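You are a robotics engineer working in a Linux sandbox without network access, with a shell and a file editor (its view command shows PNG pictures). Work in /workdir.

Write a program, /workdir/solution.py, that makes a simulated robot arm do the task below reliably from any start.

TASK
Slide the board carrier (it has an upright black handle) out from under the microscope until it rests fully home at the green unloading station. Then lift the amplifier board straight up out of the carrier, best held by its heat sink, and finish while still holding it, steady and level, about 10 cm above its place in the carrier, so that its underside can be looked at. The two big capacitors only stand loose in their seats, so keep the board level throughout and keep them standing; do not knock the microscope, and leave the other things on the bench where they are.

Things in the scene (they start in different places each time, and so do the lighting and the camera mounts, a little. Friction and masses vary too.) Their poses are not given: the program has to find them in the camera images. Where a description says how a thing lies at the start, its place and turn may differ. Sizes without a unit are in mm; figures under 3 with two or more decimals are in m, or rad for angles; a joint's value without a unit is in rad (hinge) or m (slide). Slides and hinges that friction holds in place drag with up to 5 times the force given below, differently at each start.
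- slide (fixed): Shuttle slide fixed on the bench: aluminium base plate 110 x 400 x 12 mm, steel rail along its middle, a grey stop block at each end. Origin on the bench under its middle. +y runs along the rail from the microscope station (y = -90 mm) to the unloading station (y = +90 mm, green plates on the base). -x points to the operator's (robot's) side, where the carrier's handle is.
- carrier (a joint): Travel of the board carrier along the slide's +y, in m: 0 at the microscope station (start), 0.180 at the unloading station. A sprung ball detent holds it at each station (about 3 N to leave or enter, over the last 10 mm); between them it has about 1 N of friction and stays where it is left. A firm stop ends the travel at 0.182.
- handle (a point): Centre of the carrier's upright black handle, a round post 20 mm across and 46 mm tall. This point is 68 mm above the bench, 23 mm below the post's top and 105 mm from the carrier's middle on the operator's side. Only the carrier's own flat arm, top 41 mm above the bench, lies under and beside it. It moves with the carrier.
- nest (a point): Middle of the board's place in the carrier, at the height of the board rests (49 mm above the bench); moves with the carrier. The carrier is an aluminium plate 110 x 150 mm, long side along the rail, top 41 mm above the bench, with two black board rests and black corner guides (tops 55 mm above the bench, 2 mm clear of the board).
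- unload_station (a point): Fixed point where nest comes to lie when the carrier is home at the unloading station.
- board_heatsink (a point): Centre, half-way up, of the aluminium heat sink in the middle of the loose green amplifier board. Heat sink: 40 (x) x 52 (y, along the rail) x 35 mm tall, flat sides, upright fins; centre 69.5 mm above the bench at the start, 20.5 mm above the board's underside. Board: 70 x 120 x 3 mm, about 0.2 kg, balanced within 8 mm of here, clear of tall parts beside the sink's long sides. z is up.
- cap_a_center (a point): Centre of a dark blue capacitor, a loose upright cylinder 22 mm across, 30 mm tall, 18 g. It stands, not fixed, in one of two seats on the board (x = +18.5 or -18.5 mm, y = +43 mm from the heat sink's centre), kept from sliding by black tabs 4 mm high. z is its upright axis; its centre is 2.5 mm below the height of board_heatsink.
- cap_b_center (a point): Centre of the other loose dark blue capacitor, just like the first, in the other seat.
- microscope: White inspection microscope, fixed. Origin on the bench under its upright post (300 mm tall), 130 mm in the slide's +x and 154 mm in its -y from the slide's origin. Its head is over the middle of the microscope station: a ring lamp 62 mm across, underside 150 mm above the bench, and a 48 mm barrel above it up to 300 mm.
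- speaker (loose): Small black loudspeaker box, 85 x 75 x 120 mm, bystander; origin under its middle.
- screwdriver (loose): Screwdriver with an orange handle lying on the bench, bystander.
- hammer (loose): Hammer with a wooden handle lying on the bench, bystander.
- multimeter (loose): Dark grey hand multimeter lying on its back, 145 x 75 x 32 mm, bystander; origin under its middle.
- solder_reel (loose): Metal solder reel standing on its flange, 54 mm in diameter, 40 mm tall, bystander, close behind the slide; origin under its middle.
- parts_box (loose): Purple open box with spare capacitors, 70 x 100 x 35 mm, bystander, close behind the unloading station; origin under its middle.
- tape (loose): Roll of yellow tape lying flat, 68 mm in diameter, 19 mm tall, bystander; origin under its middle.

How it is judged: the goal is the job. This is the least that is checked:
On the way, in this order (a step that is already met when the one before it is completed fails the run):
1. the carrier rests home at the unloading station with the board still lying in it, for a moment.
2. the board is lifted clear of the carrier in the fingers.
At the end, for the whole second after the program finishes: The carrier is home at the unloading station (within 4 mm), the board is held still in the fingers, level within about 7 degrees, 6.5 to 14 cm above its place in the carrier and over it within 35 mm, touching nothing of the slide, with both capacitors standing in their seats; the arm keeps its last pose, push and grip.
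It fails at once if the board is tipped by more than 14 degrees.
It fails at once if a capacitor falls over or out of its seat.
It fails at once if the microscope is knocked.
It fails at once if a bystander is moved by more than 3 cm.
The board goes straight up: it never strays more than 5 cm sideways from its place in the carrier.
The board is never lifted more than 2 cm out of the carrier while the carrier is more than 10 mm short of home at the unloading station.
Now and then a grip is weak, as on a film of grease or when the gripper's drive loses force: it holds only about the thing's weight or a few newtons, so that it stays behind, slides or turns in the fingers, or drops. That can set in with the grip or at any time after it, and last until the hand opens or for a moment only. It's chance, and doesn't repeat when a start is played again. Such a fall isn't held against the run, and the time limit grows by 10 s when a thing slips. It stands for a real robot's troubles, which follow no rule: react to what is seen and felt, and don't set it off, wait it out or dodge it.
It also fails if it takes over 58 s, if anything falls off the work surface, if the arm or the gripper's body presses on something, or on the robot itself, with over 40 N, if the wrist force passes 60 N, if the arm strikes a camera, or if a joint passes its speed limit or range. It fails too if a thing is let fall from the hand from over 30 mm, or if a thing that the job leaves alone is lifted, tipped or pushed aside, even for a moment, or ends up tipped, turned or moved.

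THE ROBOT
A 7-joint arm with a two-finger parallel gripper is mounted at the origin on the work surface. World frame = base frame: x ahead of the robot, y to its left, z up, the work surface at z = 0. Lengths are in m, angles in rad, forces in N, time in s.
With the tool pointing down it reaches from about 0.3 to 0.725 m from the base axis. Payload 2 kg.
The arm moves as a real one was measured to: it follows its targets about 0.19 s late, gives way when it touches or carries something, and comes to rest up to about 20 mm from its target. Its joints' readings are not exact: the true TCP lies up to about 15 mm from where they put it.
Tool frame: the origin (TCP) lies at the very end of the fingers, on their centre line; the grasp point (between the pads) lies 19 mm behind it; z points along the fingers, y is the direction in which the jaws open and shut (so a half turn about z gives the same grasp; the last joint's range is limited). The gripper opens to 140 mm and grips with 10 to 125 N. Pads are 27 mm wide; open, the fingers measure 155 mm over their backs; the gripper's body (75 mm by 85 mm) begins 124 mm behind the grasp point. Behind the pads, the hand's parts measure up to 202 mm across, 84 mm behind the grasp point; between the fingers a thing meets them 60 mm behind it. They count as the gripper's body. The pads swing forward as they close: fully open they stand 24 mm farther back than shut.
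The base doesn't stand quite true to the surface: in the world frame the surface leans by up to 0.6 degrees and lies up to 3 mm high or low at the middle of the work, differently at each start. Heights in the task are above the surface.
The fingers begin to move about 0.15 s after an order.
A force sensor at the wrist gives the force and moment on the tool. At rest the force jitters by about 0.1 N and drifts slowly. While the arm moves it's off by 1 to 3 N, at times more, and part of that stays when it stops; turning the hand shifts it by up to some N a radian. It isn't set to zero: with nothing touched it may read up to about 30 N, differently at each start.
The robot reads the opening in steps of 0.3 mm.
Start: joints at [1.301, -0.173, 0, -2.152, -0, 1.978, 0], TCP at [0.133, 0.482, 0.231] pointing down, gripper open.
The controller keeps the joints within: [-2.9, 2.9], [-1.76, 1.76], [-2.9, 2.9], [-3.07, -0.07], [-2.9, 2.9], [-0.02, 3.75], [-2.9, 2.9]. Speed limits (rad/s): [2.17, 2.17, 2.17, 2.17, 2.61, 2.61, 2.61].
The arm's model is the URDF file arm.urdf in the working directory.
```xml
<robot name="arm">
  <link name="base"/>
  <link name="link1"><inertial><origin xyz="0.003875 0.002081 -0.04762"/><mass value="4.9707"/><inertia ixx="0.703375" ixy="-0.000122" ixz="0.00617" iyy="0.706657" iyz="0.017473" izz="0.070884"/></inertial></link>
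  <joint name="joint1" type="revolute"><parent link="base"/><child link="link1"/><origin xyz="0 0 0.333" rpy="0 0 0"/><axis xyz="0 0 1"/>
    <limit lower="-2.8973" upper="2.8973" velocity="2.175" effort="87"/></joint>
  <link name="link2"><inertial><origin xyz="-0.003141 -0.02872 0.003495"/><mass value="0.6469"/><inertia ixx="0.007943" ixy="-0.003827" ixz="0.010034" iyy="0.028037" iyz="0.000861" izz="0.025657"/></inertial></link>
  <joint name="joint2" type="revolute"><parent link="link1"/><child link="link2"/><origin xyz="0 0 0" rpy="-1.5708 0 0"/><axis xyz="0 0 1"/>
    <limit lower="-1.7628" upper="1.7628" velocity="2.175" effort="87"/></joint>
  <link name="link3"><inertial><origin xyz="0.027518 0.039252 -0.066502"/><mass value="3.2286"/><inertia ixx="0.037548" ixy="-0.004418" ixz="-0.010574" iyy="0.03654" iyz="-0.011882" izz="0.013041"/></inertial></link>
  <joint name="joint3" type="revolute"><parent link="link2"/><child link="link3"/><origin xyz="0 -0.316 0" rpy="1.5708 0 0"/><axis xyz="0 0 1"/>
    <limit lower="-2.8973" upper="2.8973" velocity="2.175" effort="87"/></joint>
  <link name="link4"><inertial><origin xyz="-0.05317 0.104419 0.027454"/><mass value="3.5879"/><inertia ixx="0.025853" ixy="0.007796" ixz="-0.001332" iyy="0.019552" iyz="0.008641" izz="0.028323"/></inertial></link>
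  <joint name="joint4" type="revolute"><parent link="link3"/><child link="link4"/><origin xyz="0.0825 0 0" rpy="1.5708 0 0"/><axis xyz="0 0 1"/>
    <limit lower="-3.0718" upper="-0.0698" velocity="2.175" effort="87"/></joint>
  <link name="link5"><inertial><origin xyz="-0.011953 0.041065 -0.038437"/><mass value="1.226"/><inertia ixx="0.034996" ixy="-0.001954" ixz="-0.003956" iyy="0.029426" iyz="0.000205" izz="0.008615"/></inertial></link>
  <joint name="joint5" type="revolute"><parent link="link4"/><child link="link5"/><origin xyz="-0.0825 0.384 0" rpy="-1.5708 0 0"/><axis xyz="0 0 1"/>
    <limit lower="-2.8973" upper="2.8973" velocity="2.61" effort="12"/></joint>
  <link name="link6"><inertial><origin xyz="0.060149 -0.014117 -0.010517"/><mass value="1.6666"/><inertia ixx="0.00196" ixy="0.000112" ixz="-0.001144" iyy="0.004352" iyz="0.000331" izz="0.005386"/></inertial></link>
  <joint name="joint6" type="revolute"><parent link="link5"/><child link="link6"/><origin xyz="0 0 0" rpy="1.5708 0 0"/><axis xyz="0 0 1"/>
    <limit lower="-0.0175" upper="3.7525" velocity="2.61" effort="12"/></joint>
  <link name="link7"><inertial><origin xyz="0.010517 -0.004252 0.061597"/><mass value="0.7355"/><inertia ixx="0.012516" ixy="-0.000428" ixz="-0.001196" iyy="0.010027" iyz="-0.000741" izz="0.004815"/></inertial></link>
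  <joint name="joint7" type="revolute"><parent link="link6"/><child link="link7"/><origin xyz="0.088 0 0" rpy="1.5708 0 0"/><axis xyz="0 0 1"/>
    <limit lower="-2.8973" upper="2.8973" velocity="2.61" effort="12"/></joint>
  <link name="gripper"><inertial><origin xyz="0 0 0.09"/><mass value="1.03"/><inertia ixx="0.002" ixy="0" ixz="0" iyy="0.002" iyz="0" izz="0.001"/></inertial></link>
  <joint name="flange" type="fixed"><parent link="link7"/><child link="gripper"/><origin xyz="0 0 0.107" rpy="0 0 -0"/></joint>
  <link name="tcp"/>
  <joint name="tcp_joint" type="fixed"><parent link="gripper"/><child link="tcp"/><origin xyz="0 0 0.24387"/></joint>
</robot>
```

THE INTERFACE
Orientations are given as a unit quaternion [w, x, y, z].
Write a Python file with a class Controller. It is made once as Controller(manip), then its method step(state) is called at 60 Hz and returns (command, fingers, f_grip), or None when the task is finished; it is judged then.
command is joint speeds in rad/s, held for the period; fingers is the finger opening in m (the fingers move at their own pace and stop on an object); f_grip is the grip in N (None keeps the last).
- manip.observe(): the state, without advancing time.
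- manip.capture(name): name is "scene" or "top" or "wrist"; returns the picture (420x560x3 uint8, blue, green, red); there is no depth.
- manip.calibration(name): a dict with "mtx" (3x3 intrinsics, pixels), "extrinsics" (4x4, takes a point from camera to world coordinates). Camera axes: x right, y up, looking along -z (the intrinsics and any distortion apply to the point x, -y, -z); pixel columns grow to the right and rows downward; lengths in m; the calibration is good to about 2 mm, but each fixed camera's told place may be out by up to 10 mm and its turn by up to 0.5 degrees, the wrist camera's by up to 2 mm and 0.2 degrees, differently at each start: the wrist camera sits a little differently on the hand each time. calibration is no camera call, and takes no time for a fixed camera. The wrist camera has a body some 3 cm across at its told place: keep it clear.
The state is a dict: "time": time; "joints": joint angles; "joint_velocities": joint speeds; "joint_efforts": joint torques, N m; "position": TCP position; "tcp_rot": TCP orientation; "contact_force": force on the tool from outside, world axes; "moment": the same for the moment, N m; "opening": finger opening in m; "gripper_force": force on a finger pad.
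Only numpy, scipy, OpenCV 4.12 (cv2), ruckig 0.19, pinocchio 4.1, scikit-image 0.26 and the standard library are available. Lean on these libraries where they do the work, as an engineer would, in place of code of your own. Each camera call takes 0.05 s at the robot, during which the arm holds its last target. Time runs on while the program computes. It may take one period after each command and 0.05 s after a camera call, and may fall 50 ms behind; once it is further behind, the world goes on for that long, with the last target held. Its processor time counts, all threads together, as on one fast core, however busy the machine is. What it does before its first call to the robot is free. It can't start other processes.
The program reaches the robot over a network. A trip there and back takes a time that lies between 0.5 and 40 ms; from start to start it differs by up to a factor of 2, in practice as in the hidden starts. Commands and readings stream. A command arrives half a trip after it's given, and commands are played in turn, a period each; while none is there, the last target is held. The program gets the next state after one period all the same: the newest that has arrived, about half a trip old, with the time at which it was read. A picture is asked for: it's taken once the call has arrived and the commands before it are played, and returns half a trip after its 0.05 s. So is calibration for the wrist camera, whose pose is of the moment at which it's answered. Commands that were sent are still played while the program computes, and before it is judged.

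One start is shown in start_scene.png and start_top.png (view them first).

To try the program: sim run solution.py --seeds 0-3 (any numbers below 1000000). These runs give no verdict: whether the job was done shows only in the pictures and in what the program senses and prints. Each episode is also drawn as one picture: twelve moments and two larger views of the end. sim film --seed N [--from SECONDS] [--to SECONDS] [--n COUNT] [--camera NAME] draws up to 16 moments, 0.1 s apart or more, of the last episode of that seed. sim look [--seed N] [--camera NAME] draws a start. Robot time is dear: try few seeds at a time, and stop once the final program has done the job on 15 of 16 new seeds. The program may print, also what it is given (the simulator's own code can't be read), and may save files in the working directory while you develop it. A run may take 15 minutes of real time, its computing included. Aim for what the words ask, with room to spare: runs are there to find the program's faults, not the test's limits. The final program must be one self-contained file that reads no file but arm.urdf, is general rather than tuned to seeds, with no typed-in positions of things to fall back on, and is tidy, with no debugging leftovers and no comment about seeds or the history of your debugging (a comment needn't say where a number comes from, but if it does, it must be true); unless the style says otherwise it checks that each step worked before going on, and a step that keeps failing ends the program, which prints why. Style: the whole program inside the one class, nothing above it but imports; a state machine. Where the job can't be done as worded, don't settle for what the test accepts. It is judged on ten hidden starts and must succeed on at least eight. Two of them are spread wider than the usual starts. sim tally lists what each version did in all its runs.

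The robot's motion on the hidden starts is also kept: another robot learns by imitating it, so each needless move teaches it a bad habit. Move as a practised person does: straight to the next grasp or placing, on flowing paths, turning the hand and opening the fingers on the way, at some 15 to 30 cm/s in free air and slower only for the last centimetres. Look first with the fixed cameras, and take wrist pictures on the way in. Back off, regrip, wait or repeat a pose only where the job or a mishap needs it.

View /workdir/start_scene.png

View /workdir/start_top.png

```bash
cd /workdir; ls -la; sim --help; sim run --help; sim look --help; sim film --help; nproc; python -V
```

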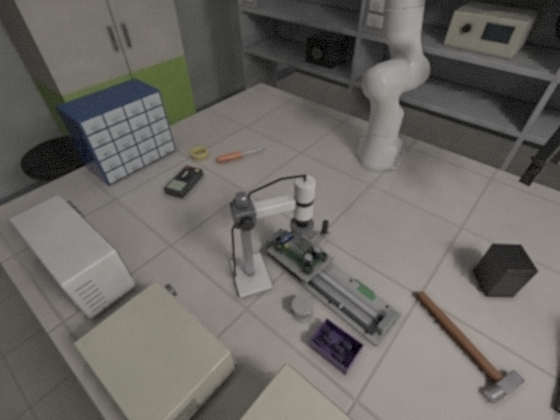

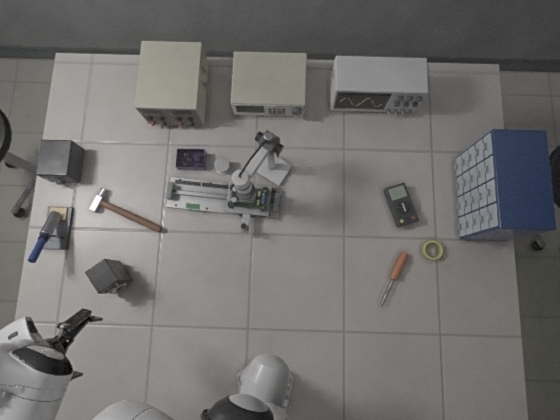

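```text
total 604
drwxr-xr-x  3 agent agent   4096 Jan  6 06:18 .
drwxr-xr-x 23 root  root    4096 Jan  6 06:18 ..
-rw-r--r--  1 agent agent   3564 Jan  1  1970 arm.urdf
drwxr-xr-x  2 agent agent   4096 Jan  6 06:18 pics
-rw-r--r--  1 agent agent 315379 Jan  1  1970 start_scene.png
-rw-r--r--  1 agent agent 284620 Jan  1  1970 start_top.png
usage: sim [-h] {run,look,film,tally} ...

positional arguments:
  {run,look,film,tally}

options:
  -h, --help            show this help message and exit
usage: sim run [-h] [--seeds SEEDS] [--film] program

positional arguments:
  program

options:
  -h, --help     show this help message and exit
  --seeds SEEDS
  --film
usage: sim look [-h] [--seed SEED] [--camera CAMERA]

options:
  -h, --help       show this help message and exit
  --seed SEED
  --camera CAMERA
usage: sim film [-h] [--seed SEED] [--from START] [--to STOP] [--n N]
                [--camera CAMERA]

options:
  -h, --help       show this help message and exit
  --seed SEED
  --from START
  --to STOP
  --n N
  --camera CAMERA
4
Python 3.13.15
```

```bash
cd /workdir; mkdir -p dev; cat > dev/probe.py <<'E'
import numpy as np, cv2, pickle, time, os
class Controller:
    def __init__(s, m):
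        s.m=m
    def step(s, st):
        d={'st':st}
        for n in ('top','scene','wrist'):
            d[n]=s.m.capture(n); d[n+'_cal']=s.m.calibration(n)
        k=len([f for f in os.listdir('/workdir/dev') if f.startswith('p_')])
        pickle.dump(d,open(f'/workdir/dev/p_{k}.pkl','wb'))
        np.set_printoptions(precision=4,suppress=True)
        if k==0: print(st,[d[n+'_cal'] for n in ('top','scene','wrist')])
        return None
E
time sim run dev/probe.py --seeds 0-3; ls dev pics; for s in 4 5; do sim look --seed $s; done
```

```text
seed 0: ran (1.5 s)
  peaks (forces smoothed over 0.04 s; joint_speed as a share of its limit): {'wrist_N': 0.08, 'joint_speed': 0.0}
  printed:
    {'time': 0.0, 'joints': array([ 1.301 , -0.1697,  0.    , -2.1572, -0.    ,  1.9779,  0.    ]), 'joint_velocities': array([-0.0016, -0.0003, -0.0009,  0.0002,  0.0009,  0.0025,  0.0002]), 'joint_efforts': array([ -0.0468, -26.6142,  -0.263 ,  24.915 ,   0.6533,   2.8086,
            -0.008 ]), 'position': array([0.1325, 0.4792, 0.2268]), 'tcp_rot': array([ 0.0029,  0.7958,  0.6056, -0.0038]), 'contact_force': array([  4.8063,   9.3108, -15.6002]), 'moment': array([ 0.2531, -0.31  , -0.1104]), 'gripper_force': 0.0, 'opening': 0.139932} [{'mtx': array([[387.1861,   0.    , 284.3534],
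           [  0.    , 387.1861, 213.4045],
           [  0.    ,   0.    ,   1.    ]]), 'extrinsics': array([[-0.0101,  0.9825, -0.186 ,  0.2826],
           [-0.9999, -0.0108, -0.0026, -0.0713],
           [-0.0046,  0.1859,  0.9825,  1.3397],
           [ 0.    ,  0.    ,  0.    ,  1.    ]])}, {'mtx': array([[320.8808,   0.    , 278.1183],
           [  0.    , 320.8808, 210.7674],
           [  0.    ,   0.    ,   1.    ]]), 'extrinsics': array([[-0.6501, -0.5415,  0.533 ,  1.037 ],
           [ 0.7597, -0.4775,  0.4415,  0.3901],
           [ 0.0154,  0.6919,  0.7218,  0.7894],
           [ 0.    ,  0.    ,  0.    ,  1.    ]])}, {'mtx': array([[454.636 ,   0.    , 277.0232],
           [  0.    , 454.636 , 204.3427],
           [  0.    ,   0.    ,   1.    ]]), 'extrinsics': array([[-0.9636, -0.2594, -0.0644,  0.095 ],
           [ 0.2672, -0.9359, -0.2293,  0.4056],
           [-0.0008, -0.2382,  0.9712,  0.451 ],
           [ 0.    ,  0.    ,  0.    ,  1.    ]])}]
seed 1: ran (1.53 s)
  peaks (forces smoothed over 0.04 s; joint_speed as a share of its limit): {'wrist_N': 0.03, 'joint_speed': 0.0}
seed 2: ran (1.52 s)
  peaks (forces smoothed over 0.04 s; joint_speed as a share of its limit): {'wrist_N': 0.04, 'joint_speed': 0.0}
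seed 3: ran (1.51 s)
  peaks (forces smoothed over 0.04 s; joint_speed as a share of its limit): {'wrist_N': 0.07, 'joint_speed': 0.0}
4 run
dev:
p_0.pkl
p_1.pkl
p_2.pkl
p_3.pkl
probe.py

pics:
picture: /workdir/pics/look_1.png
picture: /workdir/pics/look_2.png

real	0m10.879s
user	0m0.067s
sys	0m0.016s
```

```bash
cd /workdir; cat > dev/v.py <<'E'
import pickle,cv2,numpy as np
np.set_printoptions(precision=4,suppress=True)
T=[];S=[];W=[]
for k in range(4):
    d=pickle.load(open(f'dev/p_{k}.pkl','rb'))
    T.append(cv2.resize(d['top'][110:270,130:330],None,fx=4,fy=4,interpolation=cv2.INTER_CUBIC))
    S.append(cv2.resize(d['scene'][170:380,200:460],None,fx=3,fy=3,interpolation=cv2.INTER_CUBIC))
    W.append(d['wrist'])
    for n in ('top','scene','wrist'): print(n,d[n+'_cal']['mtx'][[0,0,1],[0,2,2]],d[n+'_cal']['extrinsics'][:3,3],d[n+'_cal'].keys())
    print(d['st']['position'])
for n,L in (('T',T),('S',S),('W',W)):
    cv2.imwrite(f'dev/{n}.png',np.vstack([np.hstack(L[:2]),np.hstack(L[2:])]))
E
python dev/v.py; ls -R pics
```

View /workdir/dev/T.png

View /workdir/dev/S.png

View /workdir/dev/W.png

View /workdir/pics/look_1.png

```text
top [387.1861 284.3534 213.4045] [ 0.2826 -0.0713  1.3397] dict_keys(['mtx', 'extrinsics'])
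scene [320.8808 278.1183 210.7674] [1.037  0.3901 0.7894] dict_keys(['mtx', 'extrinsics'])
wrist [454.636  277.0232 204.3427] [0.095  0.4056 0.451 ] dict_keys(['mtx', 'extrinsics'])
[0.1325 0.4792 0.2268]
top [387.1861 284.3534 213.4045] [ 0.2703 -0.0514  1.3576] dict_keys(['mtx', 'extrinsics'])
scene [320.8808 278.1183 210.7674] [1.0479 0.3724 0.7389] dict_keys(['mtx', 'extrinsics'])
wrist [454.636  277.0232 204.3427] [0.095  0.4056 0.451 ] dict_keys(['mtx', 'extrinsics'])
[0.1325 0.4792 0.2267]
top [387.1861 284.3534 213.4045] [ 0.2714 -0.047   1.366 ] dict_keys(['mtx', 'extrinsics'])
scene [320.8808 278.1183 210.7674] [1.0529 0.3999 0.7687] dict_keys(['mtx', 'extrinsics'])
wrist [454.636  277.0232 204.3427] [0.095  0.4056 0.451 ] dict_keys(['mtx', 'extrinsics'])
[0.1325 0.4792 0.2267]
top [387.1861 284.3534 213.4045] [ 0.2739 -0.0572  1.3602] dict_keys(['mtx', 'extrinsics'])
scene [320.8808 278.1183 210.7674] [1.0478 0.3871 0.7719] dict_keys(['mtx', 'extrinsics'])
wrist [454.636  277.0232 204.3427] [0.095  0.4056 0.451 ] dict_keys(['mtx', 'extrinsics'])
[0.1325 0.4792 0.2267]
pics:
look_1.png
look_2.png
```

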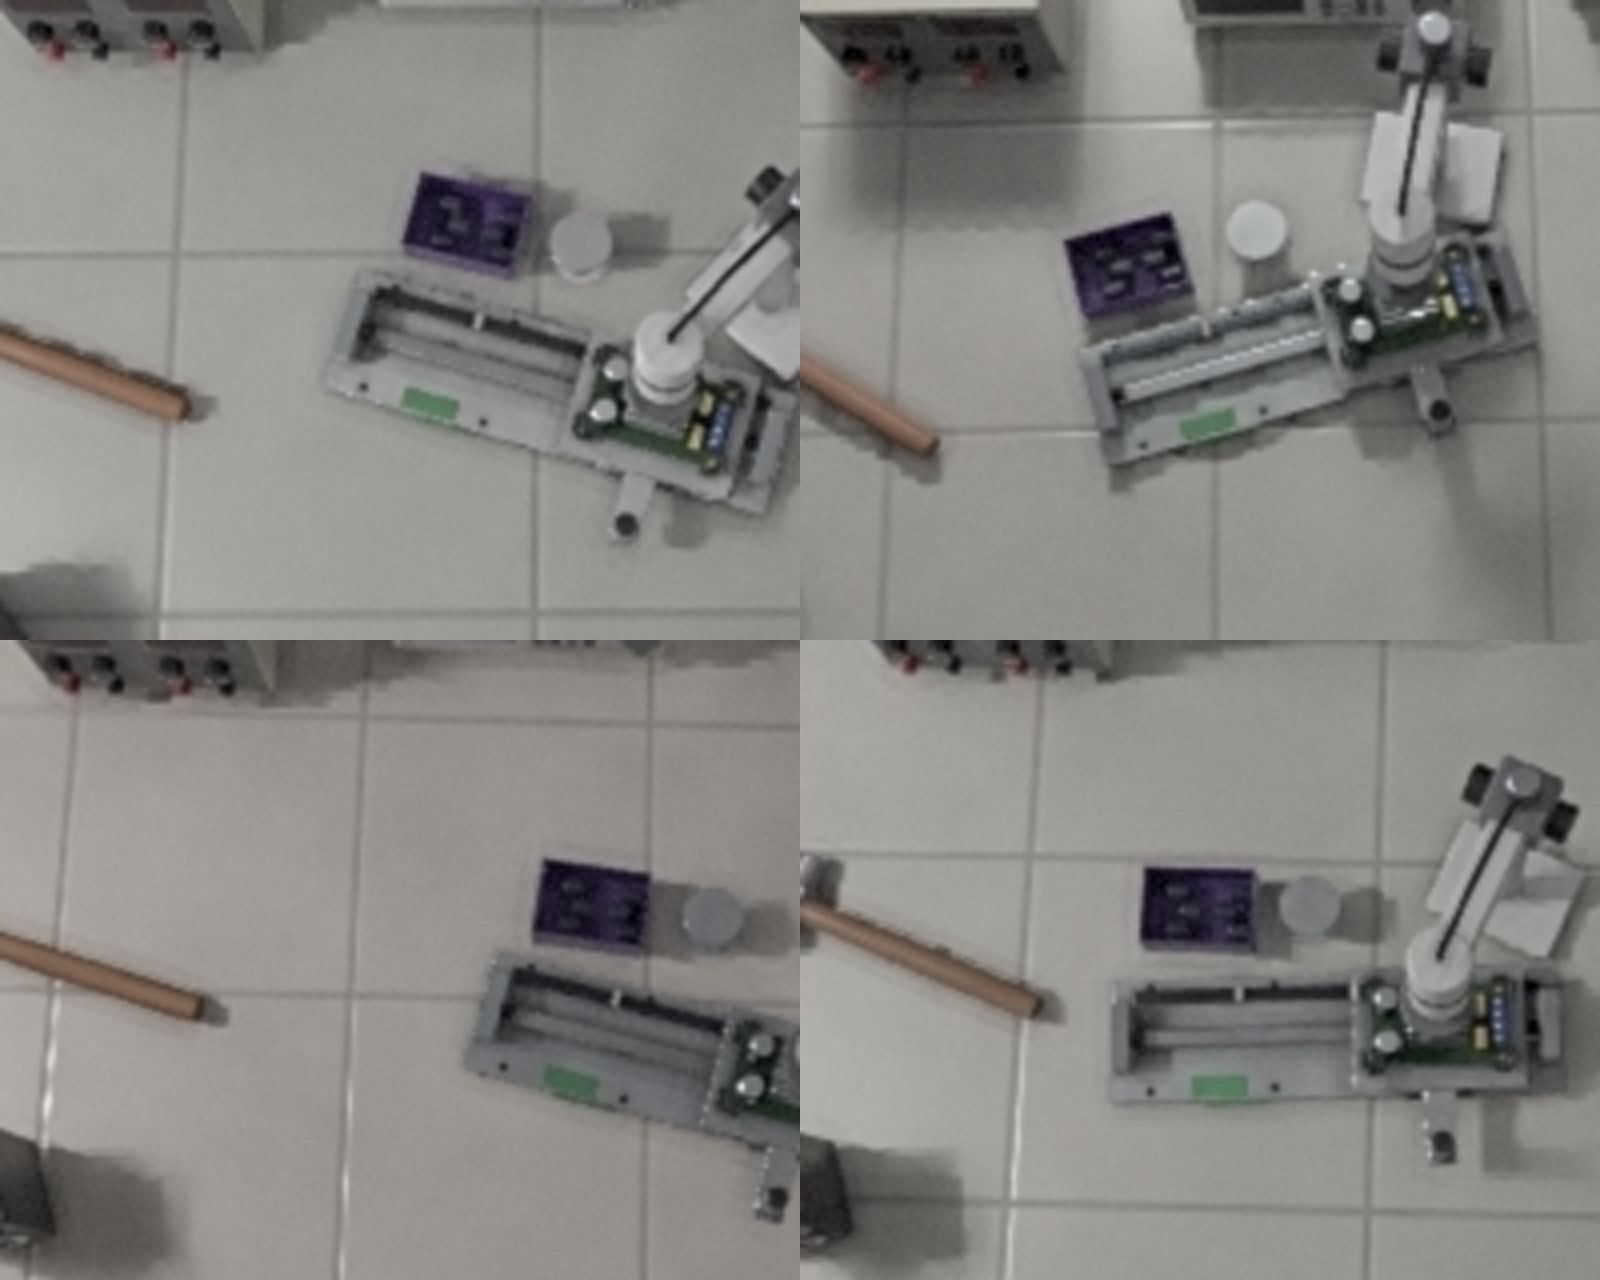

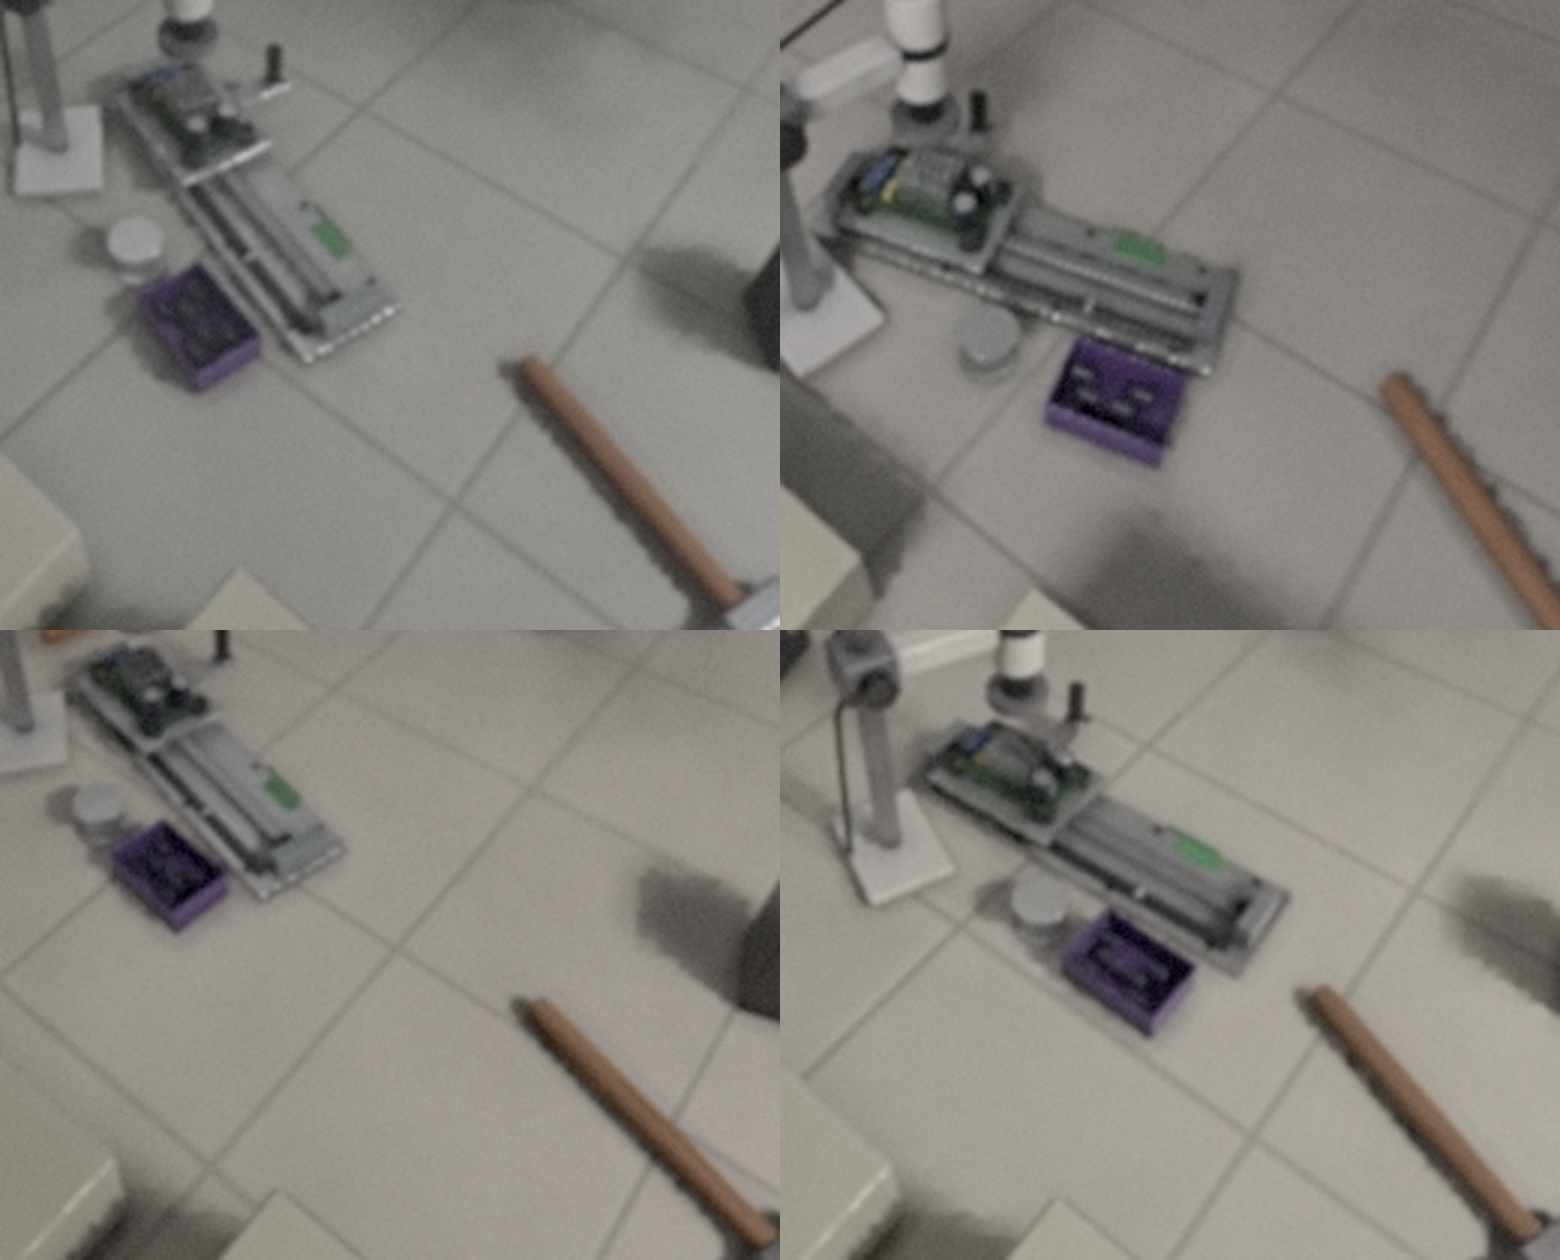

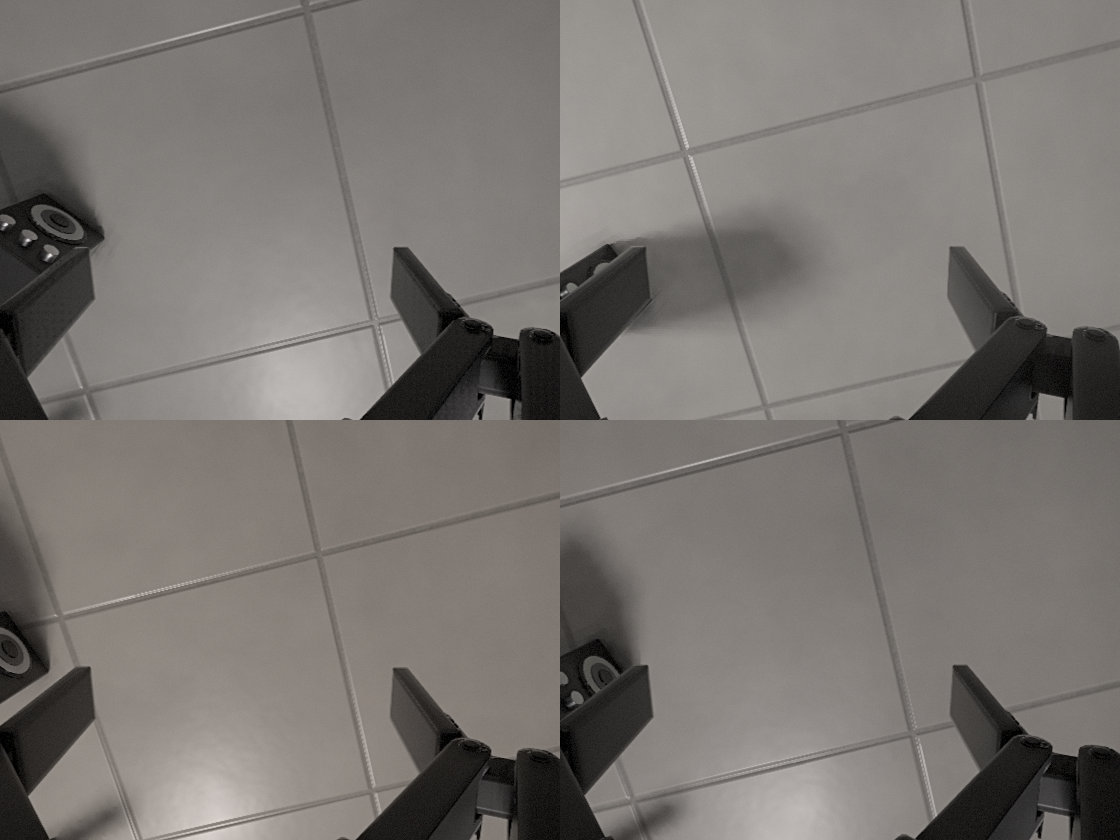

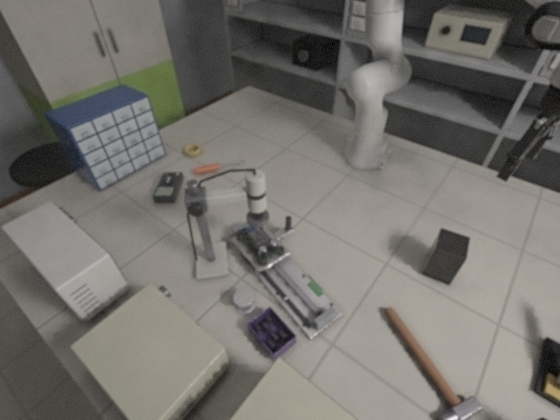

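```bash
cd /workdir; ls -R dev/run | head; cat > dev/r.py <<'E'
import pickle,cv2,numpy as np
np.set_printoptions(precision=4,suppress=True)
def proj(P,cal):
    E=np.linalg.inv(cal['extrinsics']);c=(P@E[:3,:3].T+E[:3,3])*[1,-1,-1];u=c@cal['mtx'].T;return u[...,:2]/u[...,2:]
def back(uv,cal,z):
    d=np.linalg.inv(cal['mtx'])@[*uv,1]*[1,-1,-1];E=cal['extrinsics'];d=E[:3,:3]@d;return E[:3,3]+d*(z-E[2,3])/d[2]
H=[(625,524),(640,410),(775,555),(641,505)]
G=[(430,405),(408,424),(570,443),(419,447)]
for k in range(4):
    d=pickle.load(open(f'dev/p_{k}.pkl','rb'));c=d['top_cal']
    f=lambda p:((p[0]+.5)/4-.5+130,(p[1]+.5)/4-.5+110)
    h=back(f(H[k]),c,.091);g=back(f(G[k]),c,.012);print(h,g,np.linalg.norm((h-g)[:2]), np.degrees(np.arctan2(*(g-h)[[0,1]])))
    u=f(G[k]);print(d['top'][int(u[1]),int(u[0])])
E
python dev/r.py
```

```text
[ 0.4292 -0.072   0.091 ] [0.5448 0.0972 0.012 ] 0.2049464928590694 34.32307977653642
[ 93 122  87]
[ 0.512  -0.0663  0.091 ] [0.5189 0.138  0.012 ] 0.20443759102832187 1.9144594117867926
[ 94 120  88]
[ 0.4059 -0.1963  0.091 ] [ 0.5114 -0.0241  0.012 ] 0.20194177696737106 31.495825704422426
[ 76 100  69]
[ 0.4219 -0.0652  0.091 ] [0.478 0.131 0.012] 0.20402341405565946 15.969705544104029
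[ 96 126  89]
ls: cannot access 'dev/run': No such file or directory
```

```bash
cd /workdir; cat > dev/exp1.py <<'E'
import numpy as np, cv2, pickle, pinocchio as pin
from scipy.spatial.transform import Rotation as R
class Controller:
    def __init__(s, m):
        s.m=m; s.model=pin.buildModelFromUrdf('arm.urdf'); s.data=s.model.createData(); s.f=s.model.getFrameId('tcp')
        s.log=[]; s.pics=[]; s.g=s.run()
    def fk(s,q):
        pin.framesForwardKinematics(s.model,s.data,q); T=s.data.oMf[s.f]; return T.translation.copy(),T.rotation.copy()
    def ik(s,p,Rm,q):
        for i in range(3):
            p0,R0=s.fk(q); J=pin.computeFrameJacobian(s.model,s.data,q,s.f,pin.LOCAL_WORLD_ALIGNED)
            Ji=np.linalg.pinv(J); n=np.zeros(7); n[2]=-q[2]*.3
            q=q+Ji@np.r_[p-p0,pin.log3(Rm@R0.T)]+n-Ji@J@n
        return q
    def pic(s,n='wrist'):
        t0=s.st['time']; im=s.m.capture(n); o=s.m.observe(); c=s.m.calibration(n); o2=s.m.observe()
        s.pics.append(dict(im=im,cal=c,st=s.st,o=o,o2=o2,name=n)); print(n,t0,o['time'],o2['time'])
    def move(s,p,yaw,T,op,hold=1.0,pics=()):
        p0,R0=s.fk(s.q); R1=R.from_euler('xz',[np.pi,yaw]).as_matrix(); w=pin.log3(R1@R0.T); N=int(T*60)
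        for i in range(1,N+int(hold*60)):
            u=min(i/N,1); u=u**3*(10-15*u+6*u*u)
            q=s.ik(p0+(p-p0)*u,pin.exp3(w*u)@R0,s.q); v=(q-s.q)*60; s.q=q
            if i in pics: s.pic()
            yield v,op,20
        print('err',(s.st['position']-p)*1000, np.degrees(s.st['joints']-s.q))
        s.pic()
    def run(s):
        s.q=s.st['joints'].copy(); s.pic('top'); s.pic('scene'); s.pic()
        h=np.array([.4219,-.0652,0]); A=np.array
        yield from s.move(h+[-.0,.15,.2],0,2.5,.14)
        yield from s.move(h+[-.02,.05,.16],0,1.2,.06)
        yield from s.move(h+[-.02,0,.12],0,1.2,.06)
        yield from s.move(h+[-.02,.2,.12],0,1.2,.06,pics=(25,45))
        yield from s.move(h+[.105,.2,.13],-np.pi/2,1.8,.075)
        yield from s.move(h+[.105,.2,.07],-np.pi/2,1.,.04)
        yield from s.move(h+[.105,.2,.17],-np.pi/2,1.,.0)
    def step(s, st):
        s.st=st; np.set_printoptions(precision=2,suppress=True)
        r=next(s.g,None)
        s.log.append((st,s.q.copy(),r))
        if r is None: pickle.dump((s.log,s.pics),open('/workdir/dev/e1.pkl','wb'))
        return r
E
sim run dev/exp1.py --seeds 3; cat > dev/v1.py <<'E'
import pickle,cv2,numpy as np
log,pics=pickle.load(open('dev/e1.pkl','rb'))
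L=[p['im'] for p in pics[3:]]
cv2.imwrite('dev/W.png',np.vstack([np.hstack(L[i:i+3]) for i in (0,3,6)]))
E
python dev/v1.py; python -c "import matplotlib"
```

View /workdir/dev/W.png

```text
seed 3: ran (19.0 s)
  peaks (forces smoothed over 0.04 s; joint_speed as a share of its limit): {'wrist_N': 2.18, 'joint_speed': 0.58}
  printed:
    top 0.0 0.0583 0.0583
    scene 0.0 0.1167 0.1167
    wrist 0.0 0.1833 0.2
    err [-7.73 -1.47 -2.79] [ 0.84 -0.6  -0.99 -0.8  -0.03 -0.46 -0.91]
    wrist 3.6833 3.7417 3.7583
    err [-0.7   1.53 -2.44] [ 0.86  1.51 -0.83  1.26 -0.03 -1.15  0.83]
    wrist 5.9417 6.0083 6.025
    err [-3.17  1.99  0.74] [ 0.86  0.15 -0.83  0.48 -0.03 -1.2   0.88]
    wrist 8.2083 8.275 8.2917
    wrist 8.6917 8.7583 8.7667
    wrist 9.1 9.1667 9.1833
    err [-6.34 -5.2  -1.31] [-0.91 -0.63  0.65 -0.66 -0.03 -0.61 -0.88]
    wrist 10.6333 10.6917 10.7083
    err [-1.51  0.4  -2.63] [ 0.17 -0.54 -0.08 -1.26 -0.03  1.32 -0.82]
    wrist 13.4917 13.5583 13.5667
    err [-2.8  -0.01 -0.96] [ 0.16  0.41 -0.08  0.64 -0.03 -1.16 -0.81]
    wrist 15.55 15.6167 15.6333
    err [ 1.93  1.22 -3.8 ] [ 0.16  0.19 -0.08 -0.45 -0.03  1.06 -0.81]
    wrist 17.6167 17.6833 17.6917
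seed 3 drawn, picture: /workdir/pics/film_5_3.png
1 run
Traceback (most recent call last):
  File "<string>", line 1, in <module>
    import matplotlib
ModuleNotFoundError: No module named 'matplotlib'
```

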